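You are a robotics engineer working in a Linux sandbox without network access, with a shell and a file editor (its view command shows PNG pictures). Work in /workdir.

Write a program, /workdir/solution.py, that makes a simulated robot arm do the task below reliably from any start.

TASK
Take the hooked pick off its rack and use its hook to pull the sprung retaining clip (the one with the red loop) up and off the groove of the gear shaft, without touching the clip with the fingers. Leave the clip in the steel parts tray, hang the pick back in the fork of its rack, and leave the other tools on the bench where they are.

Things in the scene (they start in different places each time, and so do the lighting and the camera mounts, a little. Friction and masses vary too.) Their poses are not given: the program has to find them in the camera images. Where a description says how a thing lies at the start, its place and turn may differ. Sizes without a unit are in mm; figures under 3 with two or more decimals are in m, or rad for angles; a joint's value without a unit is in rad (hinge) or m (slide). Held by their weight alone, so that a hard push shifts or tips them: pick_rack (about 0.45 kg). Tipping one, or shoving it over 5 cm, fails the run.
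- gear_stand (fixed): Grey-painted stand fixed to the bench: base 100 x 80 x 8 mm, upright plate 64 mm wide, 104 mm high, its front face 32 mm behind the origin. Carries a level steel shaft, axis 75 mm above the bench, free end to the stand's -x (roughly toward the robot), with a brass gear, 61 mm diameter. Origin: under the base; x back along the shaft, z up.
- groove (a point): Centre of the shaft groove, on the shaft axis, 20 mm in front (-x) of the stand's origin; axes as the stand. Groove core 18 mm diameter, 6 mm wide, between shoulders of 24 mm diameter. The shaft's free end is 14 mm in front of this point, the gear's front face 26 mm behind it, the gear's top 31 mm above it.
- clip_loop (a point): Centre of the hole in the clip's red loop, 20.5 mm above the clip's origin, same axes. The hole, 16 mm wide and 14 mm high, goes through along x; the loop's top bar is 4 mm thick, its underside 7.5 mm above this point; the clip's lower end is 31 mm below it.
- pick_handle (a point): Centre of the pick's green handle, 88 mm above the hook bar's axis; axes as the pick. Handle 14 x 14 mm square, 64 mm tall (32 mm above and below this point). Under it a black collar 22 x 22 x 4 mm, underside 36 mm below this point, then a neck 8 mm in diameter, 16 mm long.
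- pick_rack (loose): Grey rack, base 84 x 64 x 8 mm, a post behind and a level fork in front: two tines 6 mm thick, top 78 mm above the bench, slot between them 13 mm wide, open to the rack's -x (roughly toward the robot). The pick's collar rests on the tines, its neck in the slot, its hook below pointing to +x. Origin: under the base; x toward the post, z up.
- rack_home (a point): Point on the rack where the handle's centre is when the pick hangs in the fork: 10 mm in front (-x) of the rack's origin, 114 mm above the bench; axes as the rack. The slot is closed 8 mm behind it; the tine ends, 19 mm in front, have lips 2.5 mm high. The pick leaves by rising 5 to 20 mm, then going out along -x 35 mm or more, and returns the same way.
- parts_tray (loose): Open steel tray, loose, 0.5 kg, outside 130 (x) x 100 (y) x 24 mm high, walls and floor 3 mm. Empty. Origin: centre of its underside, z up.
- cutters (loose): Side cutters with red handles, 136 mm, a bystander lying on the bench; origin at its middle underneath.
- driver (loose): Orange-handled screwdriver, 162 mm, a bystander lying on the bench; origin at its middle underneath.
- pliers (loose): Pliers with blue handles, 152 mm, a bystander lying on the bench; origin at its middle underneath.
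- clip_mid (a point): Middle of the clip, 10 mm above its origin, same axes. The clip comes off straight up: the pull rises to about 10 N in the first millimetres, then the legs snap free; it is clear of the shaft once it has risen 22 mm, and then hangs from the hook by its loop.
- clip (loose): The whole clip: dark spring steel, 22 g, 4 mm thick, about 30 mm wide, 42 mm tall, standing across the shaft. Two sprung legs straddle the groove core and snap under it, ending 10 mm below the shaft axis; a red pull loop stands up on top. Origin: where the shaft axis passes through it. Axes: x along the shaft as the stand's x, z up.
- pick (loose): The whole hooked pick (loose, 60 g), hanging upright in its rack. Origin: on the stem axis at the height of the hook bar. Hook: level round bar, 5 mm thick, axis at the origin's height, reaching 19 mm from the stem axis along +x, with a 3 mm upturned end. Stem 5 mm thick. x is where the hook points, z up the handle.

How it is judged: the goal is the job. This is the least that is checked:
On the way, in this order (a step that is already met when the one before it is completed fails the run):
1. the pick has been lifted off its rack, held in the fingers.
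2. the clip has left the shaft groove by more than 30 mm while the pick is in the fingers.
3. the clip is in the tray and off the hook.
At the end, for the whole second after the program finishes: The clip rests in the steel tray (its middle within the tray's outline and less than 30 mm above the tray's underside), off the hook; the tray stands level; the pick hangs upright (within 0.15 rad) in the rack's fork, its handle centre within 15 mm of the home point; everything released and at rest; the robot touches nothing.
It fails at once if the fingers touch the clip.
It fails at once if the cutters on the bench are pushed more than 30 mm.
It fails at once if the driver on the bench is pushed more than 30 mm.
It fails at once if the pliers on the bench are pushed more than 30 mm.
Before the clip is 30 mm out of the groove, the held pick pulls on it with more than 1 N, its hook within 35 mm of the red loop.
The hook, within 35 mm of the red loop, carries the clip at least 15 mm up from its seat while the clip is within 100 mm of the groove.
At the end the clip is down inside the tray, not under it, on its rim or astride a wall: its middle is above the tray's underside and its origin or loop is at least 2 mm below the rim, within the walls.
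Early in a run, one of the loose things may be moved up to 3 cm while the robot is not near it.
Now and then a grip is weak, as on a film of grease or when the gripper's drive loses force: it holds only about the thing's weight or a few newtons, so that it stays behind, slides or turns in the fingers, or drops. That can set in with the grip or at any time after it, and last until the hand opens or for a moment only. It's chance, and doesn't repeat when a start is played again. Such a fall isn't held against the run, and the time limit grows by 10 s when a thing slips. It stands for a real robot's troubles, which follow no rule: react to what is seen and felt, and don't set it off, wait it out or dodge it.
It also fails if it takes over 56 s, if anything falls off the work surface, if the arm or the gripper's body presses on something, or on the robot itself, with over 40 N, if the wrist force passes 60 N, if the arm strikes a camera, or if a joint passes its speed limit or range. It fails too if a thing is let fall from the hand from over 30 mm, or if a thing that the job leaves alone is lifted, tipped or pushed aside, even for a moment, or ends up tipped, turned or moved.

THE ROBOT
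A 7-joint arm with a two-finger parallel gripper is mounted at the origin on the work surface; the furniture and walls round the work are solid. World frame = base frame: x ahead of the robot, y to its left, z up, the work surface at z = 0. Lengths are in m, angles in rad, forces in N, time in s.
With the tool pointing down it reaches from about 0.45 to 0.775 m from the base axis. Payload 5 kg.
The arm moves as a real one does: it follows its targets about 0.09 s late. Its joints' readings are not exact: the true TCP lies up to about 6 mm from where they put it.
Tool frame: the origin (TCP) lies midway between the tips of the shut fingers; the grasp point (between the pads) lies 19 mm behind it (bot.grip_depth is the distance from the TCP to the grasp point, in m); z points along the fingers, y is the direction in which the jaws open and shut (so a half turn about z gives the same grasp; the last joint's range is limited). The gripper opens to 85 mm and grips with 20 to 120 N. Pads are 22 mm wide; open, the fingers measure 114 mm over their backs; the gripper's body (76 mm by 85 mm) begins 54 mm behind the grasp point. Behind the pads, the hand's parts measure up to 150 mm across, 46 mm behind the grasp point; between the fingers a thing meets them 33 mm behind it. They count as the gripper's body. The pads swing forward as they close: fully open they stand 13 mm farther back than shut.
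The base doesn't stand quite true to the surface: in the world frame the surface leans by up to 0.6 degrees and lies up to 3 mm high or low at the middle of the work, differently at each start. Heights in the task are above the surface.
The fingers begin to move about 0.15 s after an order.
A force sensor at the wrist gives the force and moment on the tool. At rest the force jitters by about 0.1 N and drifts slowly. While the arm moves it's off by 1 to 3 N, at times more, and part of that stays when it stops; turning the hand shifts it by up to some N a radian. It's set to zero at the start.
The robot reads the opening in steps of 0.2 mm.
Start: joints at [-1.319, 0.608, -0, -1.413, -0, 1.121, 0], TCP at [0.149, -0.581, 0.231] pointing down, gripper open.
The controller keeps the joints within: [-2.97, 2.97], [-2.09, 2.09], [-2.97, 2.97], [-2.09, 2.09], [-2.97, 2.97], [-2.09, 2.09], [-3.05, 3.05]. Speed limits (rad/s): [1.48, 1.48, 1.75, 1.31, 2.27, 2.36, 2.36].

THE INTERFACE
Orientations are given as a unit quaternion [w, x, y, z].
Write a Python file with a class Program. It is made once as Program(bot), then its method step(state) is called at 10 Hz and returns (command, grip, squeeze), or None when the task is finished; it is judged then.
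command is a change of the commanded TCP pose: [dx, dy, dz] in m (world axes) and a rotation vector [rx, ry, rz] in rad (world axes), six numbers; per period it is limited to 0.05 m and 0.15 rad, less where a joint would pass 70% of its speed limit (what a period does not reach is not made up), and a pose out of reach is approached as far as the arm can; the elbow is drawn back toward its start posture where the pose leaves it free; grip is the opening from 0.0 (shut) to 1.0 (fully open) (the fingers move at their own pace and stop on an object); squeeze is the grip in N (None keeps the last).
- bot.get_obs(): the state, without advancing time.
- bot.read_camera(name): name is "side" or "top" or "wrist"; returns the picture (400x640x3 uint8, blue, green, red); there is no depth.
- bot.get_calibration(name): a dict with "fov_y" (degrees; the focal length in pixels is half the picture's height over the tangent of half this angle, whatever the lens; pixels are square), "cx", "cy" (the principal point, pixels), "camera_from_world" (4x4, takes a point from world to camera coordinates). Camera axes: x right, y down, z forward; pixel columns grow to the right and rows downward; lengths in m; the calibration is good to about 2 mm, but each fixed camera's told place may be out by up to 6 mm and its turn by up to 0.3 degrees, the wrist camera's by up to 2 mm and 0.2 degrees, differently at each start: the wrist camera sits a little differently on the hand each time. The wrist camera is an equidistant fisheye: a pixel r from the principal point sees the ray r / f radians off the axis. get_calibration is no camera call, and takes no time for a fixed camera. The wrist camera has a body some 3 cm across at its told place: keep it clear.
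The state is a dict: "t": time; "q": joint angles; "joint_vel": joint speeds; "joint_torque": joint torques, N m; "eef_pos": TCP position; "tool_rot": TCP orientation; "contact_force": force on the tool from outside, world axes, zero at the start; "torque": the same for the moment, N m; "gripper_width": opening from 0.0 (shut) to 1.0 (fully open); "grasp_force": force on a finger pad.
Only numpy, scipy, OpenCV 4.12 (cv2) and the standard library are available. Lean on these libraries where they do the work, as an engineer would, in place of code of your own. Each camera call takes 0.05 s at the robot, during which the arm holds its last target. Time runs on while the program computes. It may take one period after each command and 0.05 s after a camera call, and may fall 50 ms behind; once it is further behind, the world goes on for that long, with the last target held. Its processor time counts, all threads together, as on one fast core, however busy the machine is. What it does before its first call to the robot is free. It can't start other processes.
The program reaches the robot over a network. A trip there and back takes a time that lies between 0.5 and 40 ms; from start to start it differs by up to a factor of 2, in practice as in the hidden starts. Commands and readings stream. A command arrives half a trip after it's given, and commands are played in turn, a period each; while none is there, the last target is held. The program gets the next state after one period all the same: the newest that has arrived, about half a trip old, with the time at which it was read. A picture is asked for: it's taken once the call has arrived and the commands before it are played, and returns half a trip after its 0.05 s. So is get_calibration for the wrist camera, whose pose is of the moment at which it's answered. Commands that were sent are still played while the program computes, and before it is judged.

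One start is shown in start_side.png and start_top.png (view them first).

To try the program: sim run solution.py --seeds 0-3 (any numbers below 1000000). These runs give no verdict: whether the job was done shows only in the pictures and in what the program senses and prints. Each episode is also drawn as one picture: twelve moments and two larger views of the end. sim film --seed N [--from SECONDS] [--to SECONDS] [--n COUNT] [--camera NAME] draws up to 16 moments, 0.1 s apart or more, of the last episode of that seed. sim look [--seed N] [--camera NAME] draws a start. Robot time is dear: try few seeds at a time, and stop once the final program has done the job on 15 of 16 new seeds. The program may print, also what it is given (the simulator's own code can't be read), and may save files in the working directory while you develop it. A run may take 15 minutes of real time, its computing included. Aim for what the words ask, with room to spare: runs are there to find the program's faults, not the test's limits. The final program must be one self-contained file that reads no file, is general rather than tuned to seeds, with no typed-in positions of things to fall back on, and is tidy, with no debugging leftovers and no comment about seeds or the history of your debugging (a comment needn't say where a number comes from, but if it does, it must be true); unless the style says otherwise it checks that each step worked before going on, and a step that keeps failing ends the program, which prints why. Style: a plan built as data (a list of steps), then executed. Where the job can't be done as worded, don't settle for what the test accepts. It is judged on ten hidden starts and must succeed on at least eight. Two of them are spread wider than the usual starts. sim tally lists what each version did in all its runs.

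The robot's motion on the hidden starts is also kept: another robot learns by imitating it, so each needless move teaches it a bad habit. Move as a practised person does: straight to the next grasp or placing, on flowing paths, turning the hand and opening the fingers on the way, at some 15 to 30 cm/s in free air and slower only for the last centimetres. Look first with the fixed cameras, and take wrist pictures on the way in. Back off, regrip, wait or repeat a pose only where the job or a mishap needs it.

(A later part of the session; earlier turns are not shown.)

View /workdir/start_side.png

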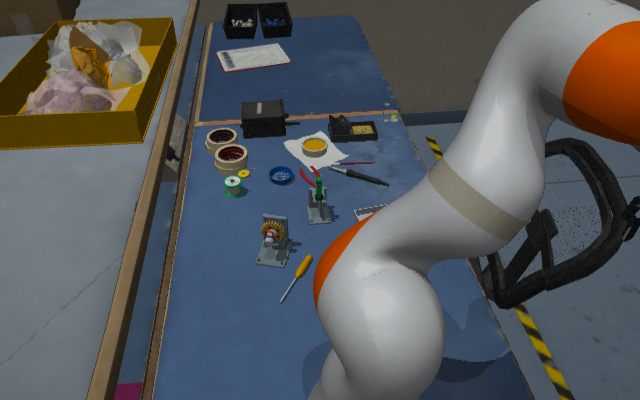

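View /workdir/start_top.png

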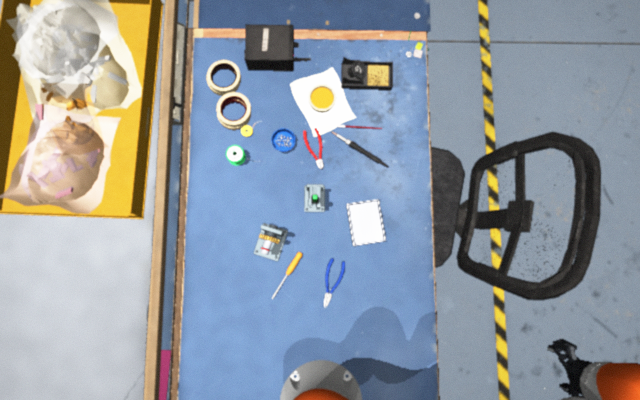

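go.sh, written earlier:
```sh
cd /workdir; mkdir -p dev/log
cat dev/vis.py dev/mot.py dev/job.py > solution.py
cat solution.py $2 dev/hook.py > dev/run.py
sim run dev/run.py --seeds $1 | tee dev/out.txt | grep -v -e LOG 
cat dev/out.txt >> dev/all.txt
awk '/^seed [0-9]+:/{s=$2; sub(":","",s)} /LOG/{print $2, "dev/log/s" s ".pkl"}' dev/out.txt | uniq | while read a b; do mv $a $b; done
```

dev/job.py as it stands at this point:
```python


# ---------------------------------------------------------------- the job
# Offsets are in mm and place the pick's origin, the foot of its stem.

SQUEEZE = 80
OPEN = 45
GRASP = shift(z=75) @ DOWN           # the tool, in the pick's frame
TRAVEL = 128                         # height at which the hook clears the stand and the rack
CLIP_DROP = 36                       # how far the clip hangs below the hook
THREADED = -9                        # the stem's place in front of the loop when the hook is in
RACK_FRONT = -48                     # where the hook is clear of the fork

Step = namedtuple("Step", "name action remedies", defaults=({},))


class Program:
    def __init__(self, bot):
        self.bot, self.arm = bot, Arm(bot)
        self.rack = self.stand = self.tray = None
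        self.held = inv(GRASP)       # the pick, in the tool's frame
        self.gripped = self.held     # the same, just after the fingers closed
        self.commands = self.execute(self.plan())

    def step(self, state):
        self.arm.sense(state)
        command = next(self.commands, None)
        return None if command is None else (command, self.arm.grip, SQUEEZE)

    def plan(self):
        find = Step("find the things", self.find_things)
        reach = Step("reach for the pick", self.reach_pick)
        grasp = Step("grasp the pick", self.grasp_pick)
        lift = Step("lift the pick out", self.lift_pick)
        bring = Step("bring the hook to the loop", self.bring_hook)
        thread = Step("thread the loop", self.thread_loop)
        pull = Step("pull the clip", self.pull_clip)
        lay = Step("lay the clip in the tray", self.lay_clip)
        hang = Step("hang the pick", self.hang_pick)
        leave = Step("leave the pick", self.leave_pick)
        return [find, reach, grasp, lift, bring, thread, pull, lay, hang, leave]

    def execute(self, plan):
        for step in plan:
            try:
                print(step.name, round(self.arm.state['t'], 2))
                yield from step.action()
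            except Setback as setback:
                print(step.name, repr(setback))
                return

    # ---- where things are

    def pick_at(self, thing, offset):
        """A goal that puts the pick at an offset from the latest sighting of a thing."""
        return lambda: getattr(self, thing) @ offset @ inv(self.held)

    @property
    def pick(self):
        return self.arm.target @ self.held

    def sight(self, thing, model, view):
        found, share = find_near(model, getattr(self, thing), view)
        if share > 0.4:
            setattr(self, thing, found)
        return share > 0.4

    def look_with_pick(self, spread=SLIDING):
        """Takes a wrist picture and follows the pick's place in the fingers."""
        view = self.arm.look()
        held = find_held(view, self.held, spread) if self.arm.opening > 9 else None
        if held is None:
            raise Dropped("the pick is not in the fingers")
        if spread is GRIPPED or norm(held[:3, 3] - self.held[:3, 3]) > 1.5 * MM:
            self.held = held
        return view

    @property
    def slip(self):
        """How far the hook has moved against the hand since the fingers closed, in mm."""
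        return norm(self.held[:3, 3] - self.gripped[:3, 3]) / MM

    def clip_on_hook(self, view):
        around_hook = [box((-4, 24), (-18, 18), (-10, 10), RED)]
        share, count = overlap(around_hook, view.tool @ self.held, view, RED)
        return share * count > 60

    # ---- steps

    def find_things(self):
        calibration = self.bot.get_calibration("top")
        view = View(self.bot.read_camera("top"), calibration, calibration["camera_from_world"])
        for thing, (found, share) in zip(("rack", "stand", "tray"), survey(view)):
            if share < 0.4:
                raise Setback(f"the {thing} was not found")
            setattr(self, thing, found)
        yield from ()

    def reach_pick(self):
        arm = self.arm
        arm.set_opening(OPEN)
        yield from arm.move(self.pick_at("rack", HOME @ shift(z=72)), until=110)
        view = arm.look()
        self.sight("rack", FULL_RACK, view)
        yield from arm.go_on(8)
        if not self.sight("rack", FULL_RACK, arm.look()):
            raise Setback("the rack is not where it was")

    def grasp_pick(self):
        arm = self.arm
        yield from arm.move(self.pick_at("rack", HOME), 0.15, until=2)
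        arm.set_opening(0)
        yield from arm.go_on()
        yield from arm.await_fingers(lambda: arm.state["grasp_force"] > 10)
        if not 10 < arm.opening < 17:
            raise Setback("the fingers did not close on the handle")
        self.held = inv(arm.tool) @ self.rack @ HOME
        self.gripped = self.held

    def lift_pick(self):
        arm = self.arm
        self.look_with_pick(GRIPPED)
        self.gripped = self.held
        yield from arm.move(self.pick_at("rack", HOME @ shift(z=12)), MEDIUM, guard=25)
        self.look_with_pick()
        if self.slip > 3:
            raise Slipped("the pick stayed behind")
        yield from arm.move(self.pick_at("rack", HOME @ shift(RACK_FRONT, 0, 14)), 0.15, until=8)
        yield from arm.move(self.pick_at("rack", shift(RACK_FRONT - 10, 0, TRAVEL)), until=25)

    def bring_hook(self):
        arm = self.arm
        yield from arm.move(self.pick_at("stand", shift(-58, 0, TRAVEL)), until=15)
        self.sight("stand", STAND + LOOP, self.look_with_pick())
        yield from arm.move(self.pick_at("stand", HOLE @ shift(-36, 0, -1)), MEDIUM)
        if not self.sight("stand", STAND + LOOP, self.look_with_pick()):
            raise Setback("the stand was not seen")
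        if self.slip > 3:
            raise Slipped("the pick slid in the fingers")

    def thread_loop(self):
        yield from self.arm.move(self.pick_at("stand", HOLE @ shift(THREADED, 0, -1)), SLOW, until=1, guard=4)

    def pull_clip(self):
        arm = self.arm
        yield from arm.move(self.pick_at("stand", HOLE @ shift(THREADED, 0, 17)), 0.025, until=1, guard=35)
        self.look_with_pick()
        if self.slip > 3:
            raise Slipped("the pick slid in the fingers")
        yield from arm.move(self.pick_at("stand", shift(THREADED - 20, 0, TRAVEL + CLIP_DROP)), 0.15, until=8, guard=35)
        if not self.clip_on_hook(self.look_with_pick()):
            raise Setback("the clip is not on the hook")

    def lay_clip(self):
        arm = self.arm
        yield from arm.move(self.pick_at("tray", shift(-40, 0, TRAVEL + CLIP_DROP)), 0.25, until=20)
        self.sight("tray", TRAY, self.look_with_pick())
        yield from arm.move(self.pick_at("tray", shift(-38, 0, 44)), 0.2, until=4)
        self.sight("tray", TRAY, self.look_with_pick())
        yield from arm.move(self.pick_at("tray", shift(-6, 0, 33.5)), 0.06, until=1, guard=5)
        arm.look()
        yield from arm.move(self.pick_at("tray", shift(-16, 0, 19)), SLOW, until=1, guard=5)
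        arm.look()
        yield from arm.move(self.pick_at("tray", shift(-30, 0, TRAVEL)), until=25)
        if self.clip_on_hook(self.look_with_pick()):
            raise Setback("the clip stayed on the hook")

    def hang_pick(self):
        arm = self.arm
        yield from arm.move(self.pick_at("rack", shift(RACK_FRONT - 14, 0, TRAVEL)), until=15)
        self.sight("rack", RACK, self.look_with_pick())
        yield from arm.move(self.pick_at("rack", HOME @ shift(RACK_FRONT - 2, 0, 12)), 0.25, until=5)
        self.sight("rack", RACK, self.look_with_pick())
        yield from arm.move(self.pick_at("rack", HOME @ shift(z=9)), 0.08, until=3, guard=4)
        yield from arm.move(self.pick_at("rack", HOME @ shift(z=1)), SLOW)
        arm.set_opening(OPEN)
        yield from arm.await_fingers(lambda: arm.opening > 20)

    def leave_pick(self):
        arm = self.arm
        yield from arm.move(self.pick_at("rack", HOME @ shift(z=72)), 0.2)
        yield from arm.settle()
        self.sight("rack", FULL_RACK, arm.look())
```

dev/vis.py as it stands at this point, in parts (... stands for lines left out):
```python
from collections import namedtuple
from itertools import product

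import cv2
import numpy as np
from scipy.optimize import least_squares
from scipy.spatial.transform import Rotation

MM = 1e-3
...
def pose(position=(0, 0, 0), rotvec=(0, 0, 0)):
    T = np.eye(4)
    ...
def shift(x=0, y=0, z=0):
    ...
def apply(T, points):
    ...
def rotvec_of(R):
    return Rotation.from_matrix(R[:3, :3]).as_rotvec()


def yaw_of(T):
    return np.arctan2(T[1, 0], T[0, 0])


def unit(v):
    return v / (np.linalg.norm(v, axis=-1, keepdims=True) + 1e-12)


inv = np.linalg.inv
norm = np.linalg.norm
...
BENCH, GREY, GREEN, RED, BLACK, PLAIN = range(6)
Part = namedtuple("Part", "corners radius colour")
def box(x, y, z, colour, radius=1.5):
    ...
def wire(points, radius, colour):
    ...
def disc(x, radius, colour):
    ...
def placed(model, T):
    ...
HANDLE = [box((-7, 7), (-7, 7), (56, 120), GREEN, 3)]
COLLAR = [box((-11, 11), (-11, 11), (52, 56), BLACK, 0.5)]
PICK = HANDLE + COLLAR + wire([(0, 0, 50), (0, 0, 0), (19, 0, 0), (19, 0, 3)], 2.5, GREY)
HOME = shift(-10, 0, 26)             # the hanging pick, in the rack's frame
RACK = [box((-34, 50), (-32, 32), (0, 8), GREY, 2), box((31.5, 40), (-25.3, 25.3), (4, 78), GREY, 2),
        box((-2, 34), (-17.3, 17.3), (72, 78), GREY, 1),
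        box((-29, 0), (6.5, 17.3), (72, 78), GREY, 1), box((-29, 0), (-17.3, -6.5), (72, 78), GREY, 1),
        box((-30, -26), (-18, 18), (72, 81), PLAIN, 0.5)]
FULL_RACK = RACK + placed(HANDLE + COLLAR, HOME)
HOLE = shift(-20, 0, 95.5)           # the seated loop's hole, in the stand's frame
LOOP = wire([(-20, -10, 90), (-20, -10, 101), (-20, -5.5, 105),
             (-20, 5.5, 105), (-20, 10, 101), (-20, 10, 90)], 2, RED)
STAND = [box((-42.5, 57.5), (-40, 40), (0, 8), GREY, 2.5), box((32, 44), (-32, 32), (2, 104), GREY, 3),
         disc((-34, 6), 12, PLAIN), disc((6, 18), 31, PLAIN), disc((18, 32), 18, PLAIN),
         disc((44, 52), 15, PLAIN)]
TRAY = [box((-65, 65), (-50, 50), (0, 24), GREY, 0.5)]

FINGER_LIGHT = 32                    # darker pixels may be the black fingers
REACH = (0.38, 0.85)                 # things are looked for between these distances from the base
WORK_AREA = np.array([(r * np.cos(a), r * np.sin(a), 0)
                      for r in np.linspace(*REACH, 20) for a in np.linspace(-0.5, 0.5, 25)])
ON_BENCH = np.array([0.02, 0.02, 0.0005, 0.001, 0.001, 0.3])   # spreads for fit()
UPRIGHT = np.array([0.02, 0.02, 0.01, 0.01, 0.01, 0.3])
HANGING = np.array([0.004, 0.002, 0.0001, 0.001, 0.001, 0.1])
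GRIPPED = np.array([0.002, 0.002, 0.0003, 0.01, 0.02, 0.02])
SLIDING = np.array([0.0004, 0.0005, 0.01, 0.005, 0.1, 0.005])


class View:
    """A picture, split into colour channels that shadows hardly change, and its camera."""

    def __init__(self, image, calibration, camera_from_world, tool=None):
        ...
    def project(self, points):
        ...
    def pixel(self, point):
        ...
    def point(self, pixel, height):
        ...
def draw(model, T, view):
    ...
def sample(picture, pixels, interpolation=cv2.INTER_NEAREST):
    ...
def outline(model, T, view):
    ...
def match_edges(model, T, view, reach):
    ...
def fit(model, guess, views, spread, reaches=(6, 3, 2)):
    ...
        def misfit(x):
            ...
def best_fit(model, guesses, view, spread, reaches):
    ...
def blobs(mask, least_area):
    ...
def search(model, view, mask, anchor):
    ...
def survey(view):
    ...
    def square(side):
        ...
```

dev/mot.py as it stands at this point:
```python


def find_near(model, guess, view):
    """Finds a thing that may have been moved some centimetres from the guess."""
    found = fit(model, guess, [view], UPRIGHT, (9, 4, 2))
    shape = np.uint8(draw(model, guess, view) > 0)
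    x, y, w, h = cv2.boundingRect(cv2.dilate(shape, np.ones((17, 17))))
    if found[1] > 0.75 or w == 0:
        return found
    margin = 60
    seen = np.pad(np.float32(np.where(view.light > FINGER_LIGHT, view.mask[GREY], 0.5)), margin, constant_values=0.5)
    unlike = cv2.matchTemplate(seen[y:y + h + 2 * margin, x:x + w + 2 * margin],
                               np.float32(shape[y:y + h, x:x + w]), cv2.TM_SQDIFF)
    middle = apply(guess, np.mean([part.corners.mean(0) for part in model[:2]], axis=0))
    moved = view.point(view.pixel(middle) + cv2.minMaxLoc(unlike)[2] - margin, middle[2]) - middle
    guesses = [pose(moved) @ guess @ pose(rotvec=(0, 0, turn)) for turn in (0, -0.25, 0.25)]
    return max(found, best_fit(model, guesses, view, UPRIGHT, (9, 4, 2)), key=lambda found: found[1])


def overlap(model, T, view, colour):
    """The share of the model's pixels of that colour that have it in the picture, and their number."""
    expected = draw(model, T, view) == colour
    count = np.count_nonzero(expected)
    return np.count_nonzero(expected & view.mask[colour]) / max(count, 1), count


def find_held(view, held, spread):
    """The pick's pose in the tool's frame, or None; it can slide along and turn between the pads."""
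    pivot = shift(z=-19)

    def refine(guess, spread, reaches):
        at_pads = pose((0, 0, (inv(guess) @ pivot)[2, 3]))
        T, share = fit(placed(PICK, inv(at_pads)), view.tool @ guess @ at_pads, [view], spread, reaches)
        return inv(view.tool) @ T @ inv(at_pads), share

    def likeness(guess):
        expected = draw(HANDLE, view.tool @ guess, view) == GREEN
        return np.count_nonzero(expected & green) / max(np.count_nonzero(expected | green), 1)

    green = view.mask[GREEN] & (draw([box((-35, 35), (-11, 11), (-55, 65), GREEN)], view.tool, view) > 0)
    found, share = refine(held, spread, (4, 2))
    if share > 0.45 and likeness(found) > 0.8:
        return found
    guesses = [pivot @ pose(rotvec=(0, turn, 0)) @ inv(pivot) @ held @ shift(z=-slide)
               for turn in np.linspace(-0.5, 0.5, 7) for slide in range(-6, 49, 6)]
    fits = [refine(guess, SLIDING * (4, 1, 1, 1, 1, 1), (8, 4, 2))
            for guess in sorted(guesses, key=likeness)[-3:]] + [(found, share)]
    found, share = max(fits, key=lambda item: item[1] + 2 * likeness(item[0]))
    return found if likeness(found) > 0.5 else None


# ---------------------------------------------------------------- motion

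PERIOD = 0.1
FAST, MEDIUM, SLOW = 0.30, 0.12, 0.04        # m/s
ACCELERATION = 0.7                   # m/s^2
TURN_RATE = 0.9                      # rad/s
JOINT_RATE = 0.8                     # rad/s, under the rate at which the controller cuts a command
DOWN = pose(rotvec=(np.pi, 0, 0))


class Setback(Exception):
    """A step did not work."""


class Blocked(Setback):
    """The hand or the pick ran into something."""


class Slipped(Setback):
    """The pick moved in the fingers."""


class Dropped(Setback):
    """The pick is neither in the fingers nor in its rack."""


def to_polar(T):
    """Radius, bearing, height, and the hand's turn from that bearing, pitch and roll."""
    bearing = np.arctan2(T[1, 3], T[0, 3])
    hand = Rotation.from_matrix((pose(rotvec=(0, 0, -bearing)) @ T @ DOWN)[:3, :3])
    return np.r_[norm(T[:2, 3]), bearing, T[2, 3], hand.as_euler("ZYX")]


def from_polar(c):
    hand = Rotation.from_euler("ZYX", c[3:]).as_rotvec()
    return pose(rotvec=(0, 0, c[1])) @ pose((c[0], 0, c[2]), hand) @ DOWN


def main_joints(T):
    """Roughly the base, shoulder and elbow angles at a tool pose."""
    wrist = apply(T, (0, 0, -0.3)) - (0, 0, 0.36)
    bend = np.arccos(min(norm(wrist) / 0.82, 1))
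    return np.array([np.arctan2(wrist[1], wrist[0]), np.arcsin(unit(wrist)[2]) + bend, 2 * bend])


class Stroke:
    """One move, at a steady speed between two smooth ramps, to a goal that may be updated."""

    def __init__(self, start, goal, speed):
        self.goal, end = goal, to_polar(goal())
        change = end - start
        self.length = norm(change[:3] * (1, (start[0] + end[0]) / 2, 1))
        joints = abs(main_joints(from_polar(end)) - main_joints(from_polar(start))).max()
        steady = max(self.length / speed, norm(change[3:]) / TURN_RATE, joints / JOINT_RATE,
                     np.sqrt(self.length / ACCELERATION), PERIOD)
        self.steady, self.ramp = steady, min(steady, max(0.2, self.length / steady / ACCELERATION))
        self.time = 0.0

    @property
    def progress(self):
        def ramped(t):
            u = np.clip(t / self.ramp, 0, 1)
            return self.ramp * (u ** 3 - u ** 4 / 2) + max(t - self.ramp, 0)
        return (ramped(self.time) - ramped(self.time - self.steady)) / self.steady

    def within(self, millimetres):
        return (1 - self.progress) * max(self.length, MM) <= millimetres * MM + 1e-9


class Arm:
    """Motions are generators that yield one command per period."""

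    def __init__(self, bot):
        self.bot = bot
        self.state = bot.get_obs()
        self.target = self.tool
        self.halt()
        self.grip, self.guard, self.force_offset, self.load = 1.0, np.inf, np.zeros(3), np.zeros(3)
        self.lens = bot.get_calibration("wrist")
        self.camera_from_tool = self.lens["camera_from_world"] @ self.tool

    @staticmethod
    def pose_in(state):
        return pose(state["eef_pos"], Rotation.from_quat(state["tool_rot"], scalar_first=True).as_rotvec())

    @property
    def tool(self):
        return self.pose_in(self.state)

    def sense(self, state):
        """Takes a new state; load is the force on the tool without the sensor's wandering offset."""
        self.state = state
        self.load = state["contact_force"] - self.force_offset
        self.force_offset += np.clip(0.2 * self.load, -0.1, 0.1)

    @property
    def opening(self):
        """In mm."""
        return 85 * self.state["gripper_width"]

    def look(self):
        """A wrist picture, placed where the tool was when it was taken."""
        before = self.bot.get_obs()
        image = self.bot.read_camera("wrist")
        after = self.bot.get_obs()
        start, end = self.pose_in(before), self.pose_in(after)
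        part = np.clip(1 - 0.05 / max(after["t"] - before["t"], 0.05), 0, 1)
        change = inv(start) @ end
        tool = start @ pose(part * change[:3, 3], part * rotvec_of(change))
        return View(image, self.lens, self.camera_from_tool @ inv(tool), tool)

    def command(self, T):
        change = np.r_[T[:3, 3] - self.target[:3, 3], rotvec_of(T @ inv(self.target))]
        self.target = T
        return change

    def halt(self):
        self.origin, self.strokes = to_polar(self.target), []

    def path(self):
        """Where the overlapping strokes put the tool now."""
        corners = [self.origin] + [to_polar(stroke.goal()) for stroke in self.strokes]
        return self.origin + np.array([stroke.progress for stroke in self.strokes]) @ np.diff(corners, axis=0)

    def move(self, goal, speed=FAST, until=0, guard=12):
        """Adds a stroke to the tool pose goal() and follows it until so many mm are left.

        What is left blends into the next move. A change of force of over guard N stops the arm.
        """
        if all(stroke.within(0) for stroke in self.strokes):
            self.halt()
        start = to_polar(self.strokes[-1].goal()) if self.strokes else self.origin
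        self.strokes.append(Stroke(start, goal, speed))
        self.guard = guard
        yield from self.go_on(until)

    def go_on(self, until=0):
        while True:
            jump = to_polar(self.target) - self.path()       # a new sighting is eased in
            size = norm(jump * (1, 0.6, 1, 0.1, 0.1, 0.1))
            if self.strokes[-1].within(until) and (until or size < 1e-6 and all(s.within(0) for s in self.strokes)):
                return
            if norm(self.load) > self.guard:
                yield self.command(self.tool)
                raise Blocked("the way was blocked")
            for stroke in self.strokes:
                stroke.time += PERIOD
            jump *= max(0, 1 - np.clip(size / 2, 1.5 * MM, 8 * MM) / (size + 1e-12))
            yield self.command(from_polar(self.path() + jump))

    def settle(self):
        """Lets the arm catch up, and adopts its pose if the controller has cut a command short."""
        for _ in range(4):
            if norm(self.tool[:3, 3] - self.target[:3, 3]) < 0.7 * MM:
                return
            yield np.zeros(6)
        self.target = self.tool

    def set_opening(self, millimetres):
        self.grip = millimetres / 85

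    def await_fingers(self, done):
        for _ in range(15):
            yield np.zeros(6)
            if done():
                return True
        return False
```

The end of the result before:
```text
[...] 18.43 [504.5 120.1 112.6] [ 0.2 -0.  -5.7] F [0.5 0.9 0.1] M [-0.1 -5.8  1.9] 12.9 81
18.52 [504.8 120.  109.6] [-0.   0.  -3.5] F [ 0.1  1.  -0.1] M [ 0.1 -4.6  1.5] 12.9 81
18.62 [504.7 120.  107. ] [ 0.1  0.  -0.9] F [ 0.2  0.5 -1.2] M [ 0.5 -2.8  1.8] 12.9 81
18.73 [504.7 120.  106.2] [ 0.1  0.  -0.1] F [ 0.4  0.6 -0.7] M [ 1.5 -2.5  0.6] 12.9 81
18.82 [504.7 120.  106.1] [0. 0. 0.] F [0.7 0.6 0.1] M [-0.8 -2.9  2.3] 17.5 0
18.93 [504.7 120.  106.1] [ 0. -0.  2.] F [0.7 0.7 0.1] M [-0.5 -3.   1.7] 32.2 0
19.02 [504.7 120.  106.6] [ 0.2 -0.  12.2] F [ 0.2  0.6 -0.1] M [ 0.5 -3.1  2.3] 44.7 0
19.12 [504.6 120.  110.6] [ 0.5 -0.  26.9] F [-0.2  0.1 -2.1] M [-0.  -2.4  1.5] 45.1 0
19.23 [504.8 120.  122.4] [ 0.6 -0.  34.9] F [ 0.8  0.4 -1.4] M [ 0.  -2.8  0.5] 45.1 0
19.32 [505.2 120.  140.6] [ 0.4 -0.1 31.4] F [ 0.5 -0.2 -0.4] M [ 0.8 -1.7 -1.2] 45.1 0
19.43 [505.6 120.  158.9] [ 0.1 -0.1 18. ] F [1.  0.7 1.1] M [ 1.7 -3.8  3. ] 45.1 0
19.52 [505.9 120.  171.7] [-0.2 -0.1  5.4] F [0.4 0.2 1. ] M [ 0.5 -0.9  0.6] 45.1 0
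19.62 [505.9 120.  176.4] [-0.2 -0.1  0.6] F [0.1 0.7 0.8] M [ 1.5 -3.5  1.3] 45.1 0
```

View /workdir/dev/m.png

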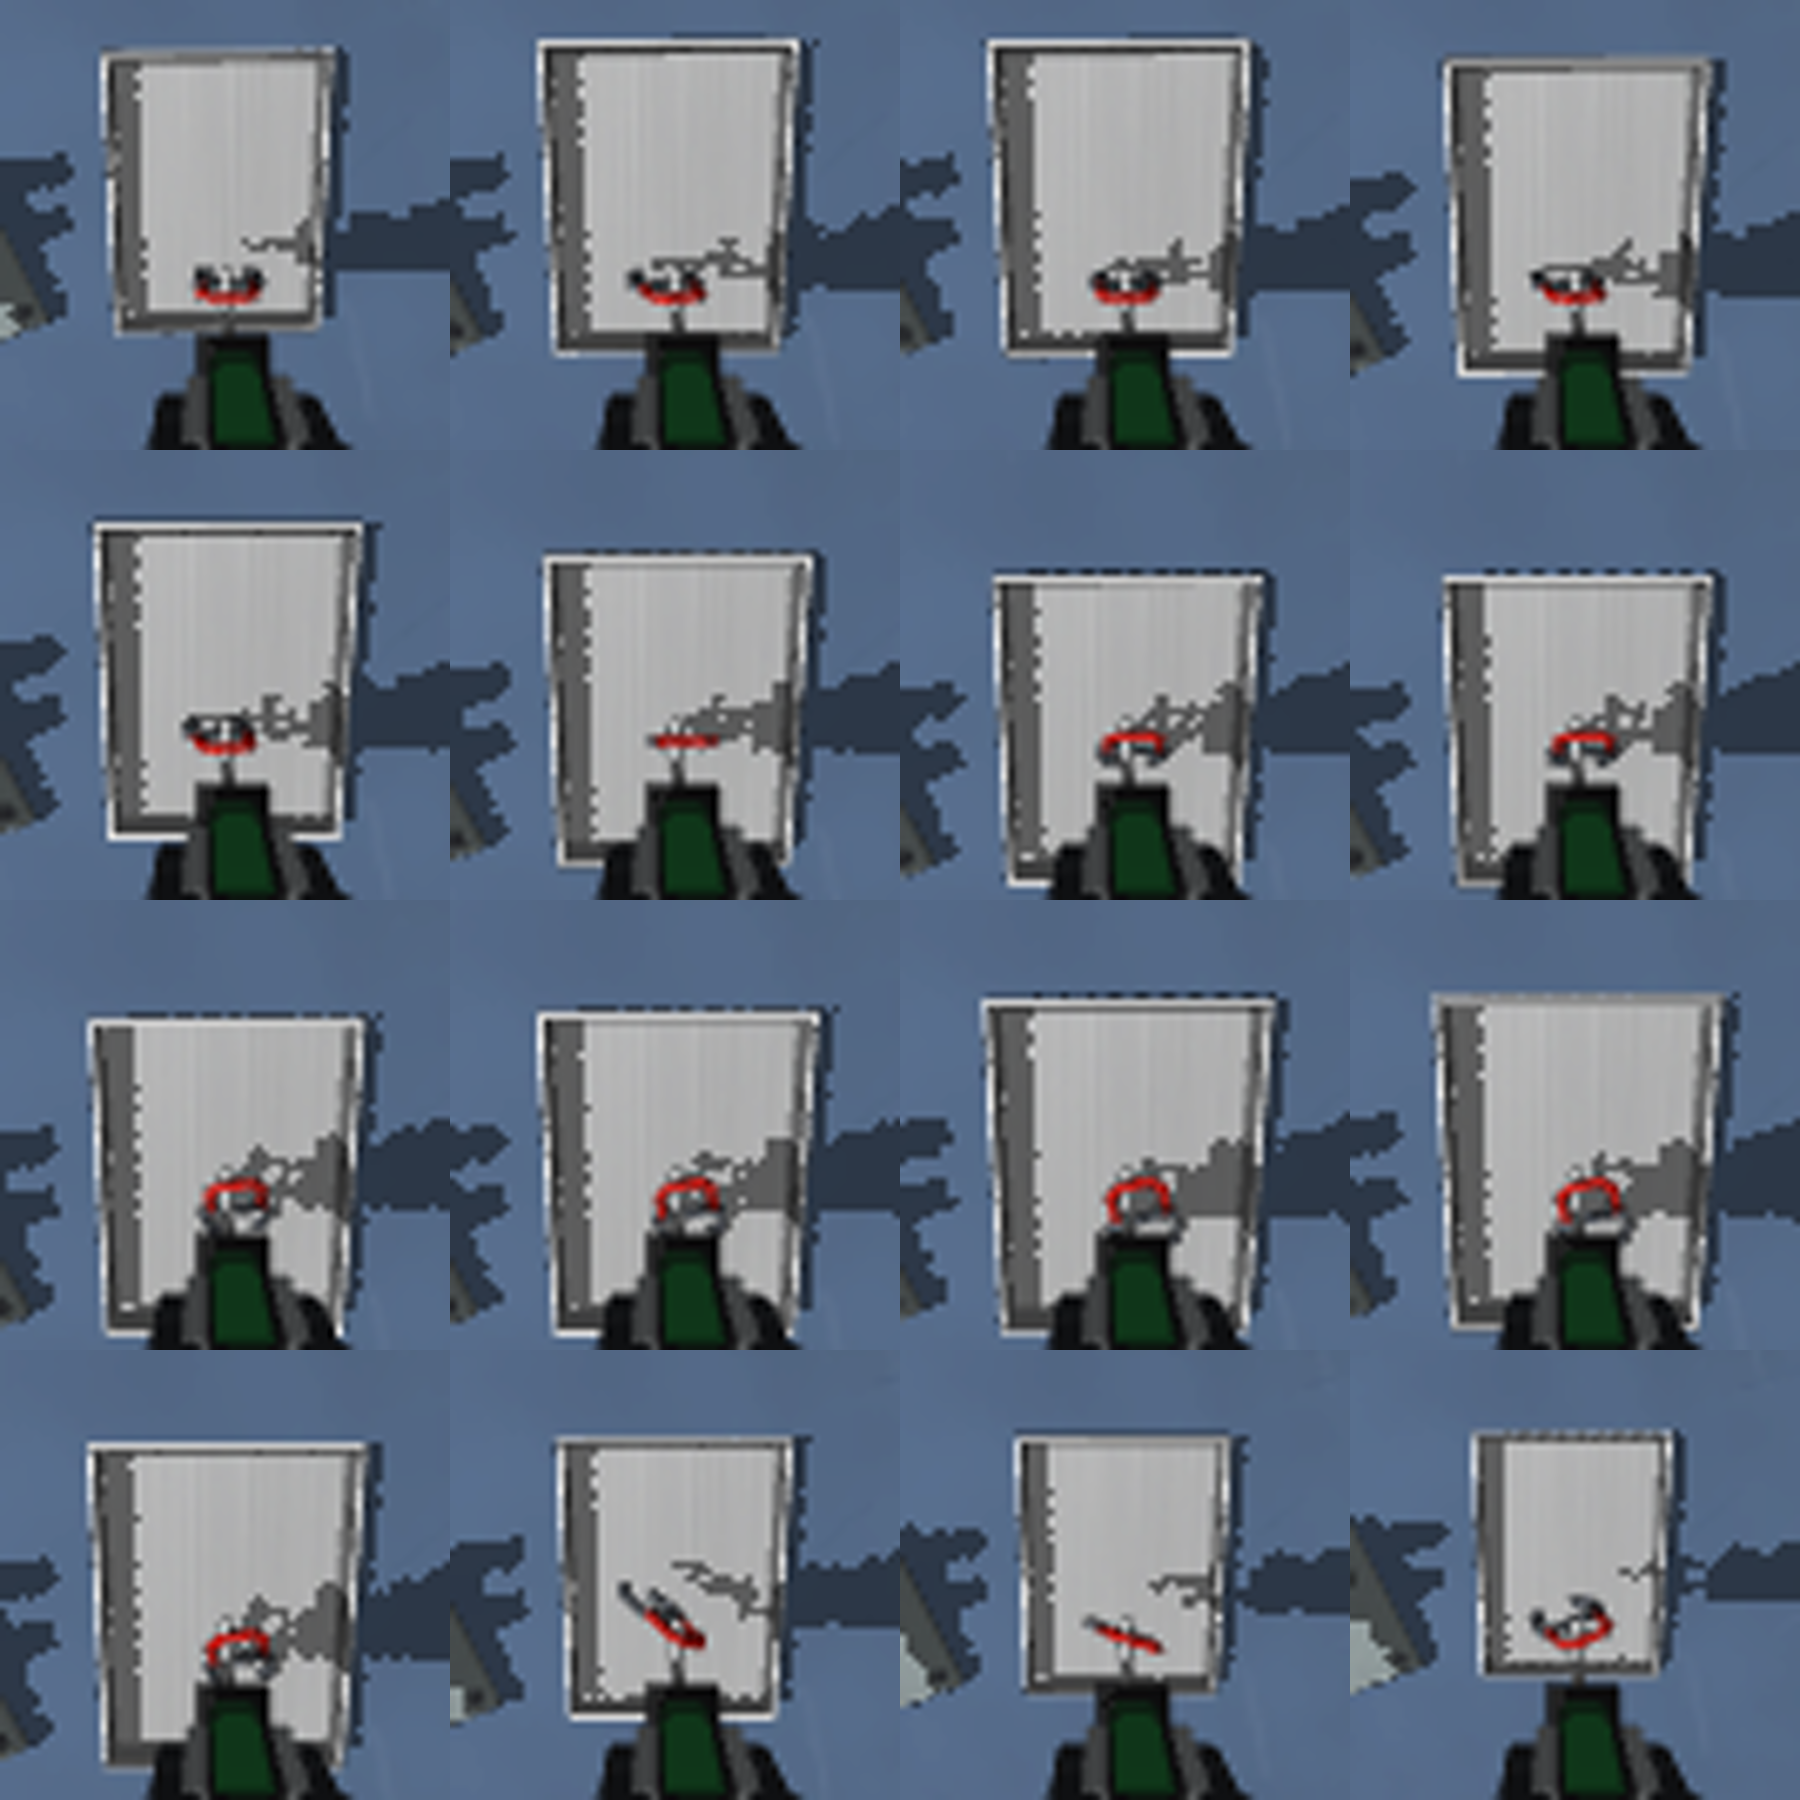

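```bash
cd /workdir; cat > dev/job.py <<'E'


# ---------------------------------------------------------------- the job
# Offsets are in mm and place the pick's origin, the foot of its stem.

SQUEEZE = 80
OPEN = 45
GRASP = shift(z=75) @ DOWN           # the tool, in the pick's frame
HOVER = HOME @ shift(z=72)           # the fingertips are clear above the handle
TRAVEL = 128                         # height at which the hook clears the stand and the rack
CLIP_DROP = 36                       # how far the clip hangs below the hook
THREADED = -9                        # the stem's place in front of the loop when the hook is in
UNTHREADED = -36
RACK_FRONT = -49                     # where the hook is clear of the fork
LANDING = -40                        # where along the tray the clip's feet touch down
TRIES = 4

Step = namedtuple("Step", "name action")


class Program:
    def __init__(self, bot):
        self.bot, self.arm = bot, Arm(bot)
        self.rack = self.stand = self.tray = None
        self.held = inv(GRASP)       # the pick, in the tool's frame
        self.gripped = self.held     # the same, just after the fingers closed
        self.hook_height = -1.0      # above the middle of the loop's hole while threading
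        self.commands = self.execute(*self.plan())

    def step(self, state):
        self.arm.sense(state)
        command = next(self.commands, None)
        return None if command is None else (command, self.arm.grip, SQUEEZE)

    def plan(self):
        """The steps, and for each kind of setback in a step the steps that take its place."""
        find = Step("find the things", self.find_things)
        reach = Step("reach for the pick", self.reach_pick)
        grasp = Step("grasp the pick", self.grasp_pick)
        lift = Step("lift the pick", self.lift_pick)
        draw_out = Step("draw the pick out of the fork", self.leave_fork)
        bring = Step("bring the hook to the loop", self.bring_hook)
        thread = Step("thread the loop", self.thread_loop)
        unthread = Step("back out of the loop", self.unthread_loop)
        pull = Step("pull the clip", self.pull_clip)
        lay = Step("lay the clip in the tray", self.lay_clip)
        bring_back = Step("bring the pick to the rack", self.bring_back)
        put_in = Step("put the pick in the fork", self.enter_fork)
        release = Step("let go of the pick", self.release_pick)
        leave = Step("leave the pick hanging", self.leave_pick)

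        regrip = [bring_back, put_in, release, grasp, lift, draw_out]
        steps = [find, reach, grasp, lift, draw_out, bring, thread, pull, lay, bring_back, put_in, release, leave]
        remedies = {
            (find, Setback): [find],
            (reach, Setback): [reach],
            (grasp, Setback): [reach, grasp],
            (grasp, Blocked): [reach, grasp],
            (lift, Slipped): [release, grasp, lift],
            (bring, Setback): [bring],
            (bring, Slipped): regrip + [bring],
            (thread, Blocked): [unthread, bring, thread],
            (pull, Setback): [bring, thread, pull],
            (pull, Slipped): [unthread] + regrip + [bring, thread, pull],
            (lay, Setback): [lay],
            (lay, Blocked): [lay],
            (bring_back, Setback): [bring_back],
            (bring_back, Blocked): [bring_back],
            (put_in, Blocked): [draw_out, bring_back, put_in],
        }
        return steps, remedies

    def execute(self, steps, remedies):
        failures = Counter()
        while steps:
            step, *steps = steps
            try:
                yield from step.action()
            except Setback as setback:
                self.arm.halt()
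                failures[step] += 1
                remedy = remedies.get((step, type(setback)))
                if remedy is None or failures[step] >= TRIES:
                    print(f"Stopped: could not {step.name}: {setback}.")
                    return
                print(f"At {self.arm.state['t']:.1f} s, trying to {step.name}: {setback}.")
                steps = remedy + steps
        print("Done: the clip is in the tray and the pick hangs in its rack.")

    # ---- seeing

    def sight(self, thing, model, view):
        """Updates a thing's pose if the view shows it."""
        found, share = find_near(model, getattr(self, thing), view)
        if share > 0.45:
            setattr(self, thing, found)
        return share > 0.45

    def look_with_pick(self, just_gripped=False):
        """Takes a wrist picture and follows the pick's place in the fingers."""
        view = self.arm.look()
        held = find_held(view, self.held, GRIPPED if just_gripped else SLIDING)
        if held is None:
            raise Dropped("the pick is not in the fingers")
        if just_gripped:
            self.held = self.gripped = held
        elif distance(held, self.held) > 1.5 * MM:
            self.held = held
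        return view

    @property
    def slipped(self):
        return distance(self.held, self.gripped) > 3 * MM

    def clip_on_hook(self, view):
        """How far along the hook the clip's loop is, in mm, or None."""
        pick = view.tool @ self.held
        centre = red_within(box((-2, 18), (-16, 16), (0, 8), RED), pick, view)
        return None if centre is None else apply(inv(pick), view.point(centre, pick[2, 3] + 2 * MM))[0] / MM

    def clip_in_tray(self, view):
        return red_within(box((-62, 62), (-47, 47), (3, 8), RED), self.tray, view) is not None

    # ---- moving

    def pick_at(self, thing, offset):
        """A goal that puts the pick at an offset from the latest sighting of a thing."""
        return lambda: getattr(self, thing) @ offset @ inv(self.held)

    def rise(self, height):
        """Takes the hook straight up to a height above the bench, unless it is on its way there."""
        tool = self.arm.destination
        lacking = height - (inv(self.stand) @ tool @ self.held)[2, 3] / MM
        if lacking > 12:
            yield from self.arm.move(lambda: shift(z=lacking) @ tool, until=20, guard=30)

    def carry(self, thing, x, height):
        """Carries the pick over whatever is in the way, to a place on a thing's x axis."""
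        goal = self.pick_at(thing, shift(x, 0, height))
        yield from self.rise(height)
        yield from self.arm.move(goal, until=15)

    # ---- the steps

    def find_things(self):
        calibration = self.bot.get_calibration("top")
        view = View(self.bot.read_camera("top"), calibration, calibration["camera_from_world"])
        for thing, (found, share) in zip(("rack", "stand", "tray"), survey(view)):
            if share < 0.4:
                raise Setback(f"the {thing} is not in the top view")
            setattr(self, thing, found)
        yield from ()

    def reach_pick(self):
        arm = self.arm
        arm.set_opening(OPEN)
        yield from arm.move(self.pick_at("rack", HOVER), until=70)
        self.sight("rack", FULL_RACK, arm.look())
        yield from arm.go_on(until=4)
        if not self.sight("rack", FULL_RACK, arm.look()):
            raise Setback("the rack is not in the wrist view")

    def grasp_pick(self):
        arm = self.arm
        yield from arm.move(self.pick_at("rack", HOME), MEDIUM, until=2)
        arm.set_opening(0)
        yield from arm.go_on()
        yield from arm.await_fingers(lambda: arm.opening < 35)
        self.sight("rack", FULL_RACK, arm.look())
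        yield from arm.await_fingers(lambda: arm.opening < 15)
        if not 10 < arm.opening < 17:
            raise Setback("the fingers did not close on the handle")
        arm.holding = True
        self.held = inv(arm.tool) @ self.rack @ HOME
        self.look_with_pick(just_gripped=True)

    def lift_pick(self):
        yield from self.arm.move(self.pick_at("rack", HOME @ shift(z=12)), MEDIUM, guard=25)
        self.look_with_pick()
        if self.slipped:
            raise Slipped("the pick stayed behind")

    def leave_fork(self):
        yield from self.arm.move(self.pick_at("rack", HOME @ shift(RACK_FRONT, 0, 14)), MEDIUM, until=8)

    def bring_hook(self):
        yield from self.carry("stand", UNTHREADED - 22, TRAVEL)
        self.sight("stand", STAND + LOOP, self.look_with_pick())
        if not self.slipped:
            yield from self.arm.move(self.pick_at("stand", HOLE @ shift(UNTHREADED, 0, self.hook_height)), MEDIUM)
            if not self.sight("stand", STAND + LOOP, self.look_with_pick()):
                raise Setback("the stand is not in the wrist view")
        if self.slipped:
            raise Slipped("the pick slid in the fingers")

    def thread_loop(self):
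        goal = self.pick_at("stand", HOLE @ shift(THREADED, 0, self.hook_height))
        try:
            yield from self.arm.move(goal, SLOW, until=1, guard=4)
        except Blocked as blocked:
            self.hook_height += 1.5 * np.sign(blocked.load[2])
            raise

    def unthread_loop(self):
        for x in (THREADED, UNTHREADED):
            goal = self.pick_at("stand", HOLE @ shift(x, 0, self.hook_height))
            if x == UNTHREADED or self.slipped:
                yield from self.arm.move(goal, SLOW, until=1, guard=25)
                self.look_with_pick()

    def pull_clip(self):
        arm = self.arm
        yield from arm.move(self.pick_at("stand", HOLE @ shift(THREADED, 0, 17)), 0.025, until=1, guard=35)
        view = self.look_with_pick()
        risen = (inv(self.stand @ HOLE) @ view.tool @ self.held)[2, 3]
        if self.slipped and risen < 11 * MM and arm.load[2] > -7:
            raise Slipped("the pick slid in the fingers")
        top = shift(THREADED - 20, 0, TRAVEL + CLIP_DROP)
        yield from arm.move(self.pick_at("stand", top), MEDIUM, until=8, guard=35)
        if overlap(LOOP, self.stand, self.look_with_pick(), RED) > 0.55:
            raise Setback("the clip is still in its groove")

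    def lay_clip(self):
        """Sets the clip on its feet, tips it forward with the stem, and ducks the hook out of the loop."""
        arm = self.arm
        yield from self.carry("tray", LANDING - 10, TRAVEL + CLIP_DROP)
        self.sight("tray", TRAY, self.look_with_pick())
        yield from arm.move(self.pick_at("tray", shift(LANDING - 13, 0, 44)), 0.2, until=1, guard=8)
        view = self.look_with_pick()
        if not self.sight("tray", TRAY, view):
            raise Setback("the tray is not in the wrist view")
        along = self.clip_on_hook(view)
        if along is not None:
            tipped = LANDING - 5 + np.clip(along, 5, 15)
            yield from arm.move(self.pick_at("tray", shift(tipped, 0, 31.5)), SLOW, guard=5)
            yield from arm.move(self.pick_at("tray", shift(tipped - 2, 0, 22)), SLOW, guard=5)
            if self.clip_on_hook(self.look_with_pick()) is not None:
                # The tray's wall holds the clip's feet while the hook draws back.
                yield from arm.move(self.pick_at("tray", shift(-55, 0, 19)), SLOW, guard=4)
                yield from arm.settle()
        yield from self.rise(TRAVEL)
        view = self.look_with_pick()
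        if self.clip_on_hook(view) is not None:
            raise Setback("the clip stayed on the hook")
        if not self.clip_in_tray(view):
            raise Lost("the clip is neither on the hook nor in the tray")

    def bring_back(self):
        yield from self.carry("rack", RACK_FRONT - 13, TRAVEL)
        self.sight("rack", RACK, self.look_with_pick())
        yield from self.arm.move(self.pick_at("rack", HOME @ shift(RACK_FRONT, 0, 13)), 0.25, until=3)
        if not self.sight("rack", RACK, self.look_with_pick()):
            raise Setback("the rack is not in the wrist view")

    def enter_fork(self):
        yield from self.arm.move(self.pick_at("rack", HOME @ shift(z=10)), 0.08, until=3, guard=3.5)

    def release_pick(self):
        arm = self.arm
        with suppress(Blocked):      # the collar has met the fork
            yield from arm.move(self.pick_at("rack", HOME @ shift(z=0.5)), SLOW, guard=5)
        arm.holding = False
        arm.set_opening(OPEN)
        yield from arm.await_fingers(lambda: arm.opening > 20)
        arm.halt()
        self.held = inv(GRASP)

    def leave_pick(self):
        yield from self.arm.move(self.pick_at("rack", HOVER), 0.2)
        view = self.arm.look()
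        if not self.sight("rack", FULL_RACK, view) or overlap(FULL_RACK, self.rack, view, GREEN) < 0.55:
            raise Setback("the pick does not hang in the fork")
E
python3 - <<'E'
v=open('dev/vis.py').read()
v=v.replace("from collections import namedtuple\n","from collections import Counter, namedtuple\nfrom contextlib import suppress\n")
v=v.replace("def unit(v):","def distance(A, B):\n    return norm(A[:3, 3] - B[:3, 3])\n\n\ndef unit(v):")
v=v.replace("HANGING = np.array([0.004, 0.002, 0.0001, 0.001, 0.001, 0.1])\n","")
open('dev/vis.py','w').write(v)
m=open('dev/mot.py').read()
a=m.index('def overlap'); b=m.index('def find_held')
m=m[:a]+'''def overlap(model, T, view, colour):
    """The share of the model's pixels of that colour that have it in the picture."""
    expected = draw(model, T, view) == colour
    return np.count_nonzero(expected & view.mask[colour]) / max(np.count_nonzero(expected), 1)


def red_within(part, T, view):
    """The middle of the red pixels that the part would cover, or None if there are hardly any."""
    pixels = np.argwhere((draw([part], T, view) > 0) & view.mask[RED])
    return pixels.mean(0)[::-1] if len(pixels) > 40 else None


'''+m[b:]
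m=m.replace("0.30, 0.12, 0.04","0.30, 0.15, 0.04").replace("refine(held, spread, (4, 2))","refine(held, spread, (6, 2))")
m=m.replace('''ran into something."""
''','''ran into something."""

    def __init__(self, load):
        super().__init__(f"the way was blocked ({norm(load):.0f} N)")
        self.load = load
''').replace('''

def to_polar''','''

class Lost(Setback):
    """A thing is where the program cannot get it."""


def to_polar''')
m=m.replace('''            if norm(self.load) > self.guard:
                yield self.command(self.tool)
                raise Blocked("the way was blocked")
''','''            if self.holding and self.opening < 6:
                raise Dropped("the pick fell out of the fingers")
            if norm(self.load) > self.guard:
                blocked = Blocked(self.load)
                yield self.command(self.tool)
                yield np.zeros(6)
                raise blocked
''')
m=m.replace('''    def path(self):''','''    @property
    def destination(self):
        return self.strokes[-1].goal() if self.strokes else self.target

    def path(self):''').replace('''        start = to_polar(self.strokes[-1].goal()) if self.strokes else self.origin
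        self.strokes.append(Stroke(start, goal, speed))''','''        self.strokes.append(Stroke(to_polar(self.destination), goal, speed))''')
m=m.replace("        self.lens =","        self.holding = False\n        self.lens =")
open('dev/mot.py','w').write(m)
E
time bash dev/go.sh 2-5
```

```text
seed 2: ran (19.0 s, 0.17 s of it while the program computed)
  peaks (forces smoothed over 0.04 s; joint_speed as a share of its limit): {'wrist_N': 15.51, 'joint_speed': 0.38}
  printed:
       see 8 [ 547.3 -114.5  100.1] [-0.2  0.6  3.5] 0.8
       see 8 [ 546.7 -117.8  101.6] [0.1 0.7 3.2] 0.88
       see 8 [ 546.7 -118.9  101.7] [0.2 0.6 3. ] 0.86
       held [ 0.8  0.3 -0. ] [-0.3 -0.4  0.1]
       see 11 [509.8 275.2 104.2] [0.2 0.6 9.7] 0.98
       see 11 [510.8 273.5 105.1] [0.3 0.5 9.7] 0.94
       see 1 [517.8 134.6   4. ] [ -0.1  -0.2 -12.9] 0.97
       see 1 [519. 137.   3.] [  0.1  -0.2 -12.6] 0.99
       see 6 [ 545.6 -121.5  103.9] [0.6 0.7 2.9] 0.95
       see 6 [ 545.9 -119.1  101.9] [ 0.4 -0.2  3. ] 0.97
       see 8 [ 545.9 -118.8  101.2] [0.4 0.2 3. ] 0.96
    Done: the clip is in the tray and the pick hangs in its rack.
seed 3: ran (19.28 s, 0.24 s of it while the program computed)
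  peaks (forces smoothed over 0.04 s; joint_speed as a share of its limit): {'wrist_N': 15.45, 'joint_speed': 0.36}
  printed:
       see 8 [497.3  63.2  99.7] [0.  0.2 4.6] 0.87
       see 8 [497.5  62.2 100.7] [0.1 0.3 4.5] 0.95
       see 8 [497.4  62.4 100.5] [0.2 0.  4.4] 0.85
       held [ 0.8 -0.2  0. ] [ 0.1 -0.4  0.2]
       see 11 [552.7 -76.2 101.5] [0.2 0.3 7.5] 1.0
       see 11 [552.9 -75.3 101.8] [0.2 0.2 7.6] 1.0
       see 1 [462.5 253.9   1.1] [ 0.  -0.1  0.1] 1.0
       see 1 [463.7 253.5   1.1] [ 0.1 -0.4  0.1] 0.99
       see 6 [496.7  63.  100.2] [0.1 0.1 4.4] 0.97
       see 6 [496.8  62.8 101.1] [ 0.1 -0.6  4.5] 0.97
       see 8 [496.9  63.  100.6] [ 0.2 -0.1  4.4] 0.97
    Done: the clip is in the tray and the pick hangs in its rack.
seed 4: ran (19.22 s, 0.17 s of it while the program computed)
  peaks (forces smoothed over 0.04 s; joint_speed as a share of its limit): {'wrist_N': 16.21, 'joint_speed': 0.38}
  printed:
       see 8 [ 590.4 -146.7  104.5] [ -0.1   0.9 -23.7] 0.8
       see 8 [ 589.7 -149.6  105.4] [  0.    1.2 -24. ] 0.91
       see 8 [ 589.9 -149.3  105.3] [ -0.   1. -24.] 0.84
       held [ 0.7 -0.3 -0. ] [-0.  -0.3  0.3]
       see 11 [505.  297.  105.3] [-0.1  1.1 14.9] 0.99
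       see 11 [505.  297.4 105.7] [-0.2  1.1 14.9] 0.99
       see 1 [619.8  81.7   4.6] [-0.1  0.1 -1.1] 1.0
       see 1 [620.6  81.5   4.9] [-0.1  0.1 -1.2] 0.99
       see 6 [ 589.9 -150.   106.1] [  0.1   1.6 -24.3] 0.97
       see 6 [ 589.6 -148.9  104.8] [ -0.    0.9 -24. ] 0.98
       see 8 [ 589.6 -148.8  105.5] [ -0.    0.9 -24. ] 0.93
    Done: the clip is in the tray and the pick hangs in its rack.
seed 5: ran (23.78 s, 0.27 s of it while the program computed)
  peaks (forces smoothed over 0.04 s; joint_speed as a share of its limit): {'wrist_N': 37.39, 'joint_speed': 0.37}
  printed:
       see 8 [637.5 172.4 102.9] [  0.2   0.1 -37.6] 0.6
       see 8 [638.3 171.  102.9] [  0.7   0.9 -37.7] 0.91
       see 8 [638.4 171.4 103.2] [  0.7   0.7 -37.9] 0.83
       held [ 1.1 -1.   0. ] [-0.1 -0.5  0.2]
       see 11 [555.   26.9 101.6] [0.4 0.7 4.2] 0.97
       see 11 [555.4  26.9 102.2] [0.5 0.6 4.2] 0.96
       see 1 [ 4.187e+02 -1.796e+02  4.000e-01] [ 0.1  0.1 -9.6] 0.98
       see 1 [ 418.8 -180.1   -0.6] [ 0.2 -0.1 -9.7] 0.99
    At 14.2 s, trying to lay the clip in the tray: the way was blocked (36 N).
       see 1 [ 4.185e+02 -1.799e+02 -2.000e-01] [ 0.2 -0.  -9.7] 0.92
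       see 1 [ 418.9 -180.2   -0.5] [ 0.1 -0.1 -9.7] 0.99
       see 6 [637.5 170.8 103.1] [  0.8   0.6 -37.9] 0.98
       see 6 [637.8 171.3 103.9] [  0.4   0.  -37.9] 0.91
       see 8 [637.7 171.2 102.8] [  0.8   0.6 -37.8] 0.93
    Done: the clip is in the tray and the pick hangs in its rack.
seed 2 drawn, picture: /workdir/pics/film_9_2.png
seed 3 drawn, picture: /workdir/pics/film_9_3.png
seed 4 drawn, picture: /workdir/pics/film_9_4.png
seed 5 drawn, picture: /workdir/pics/film_9_5.png
4 run

real	0m59.581s
user	0m0.058s
sys	0m0.016s
```

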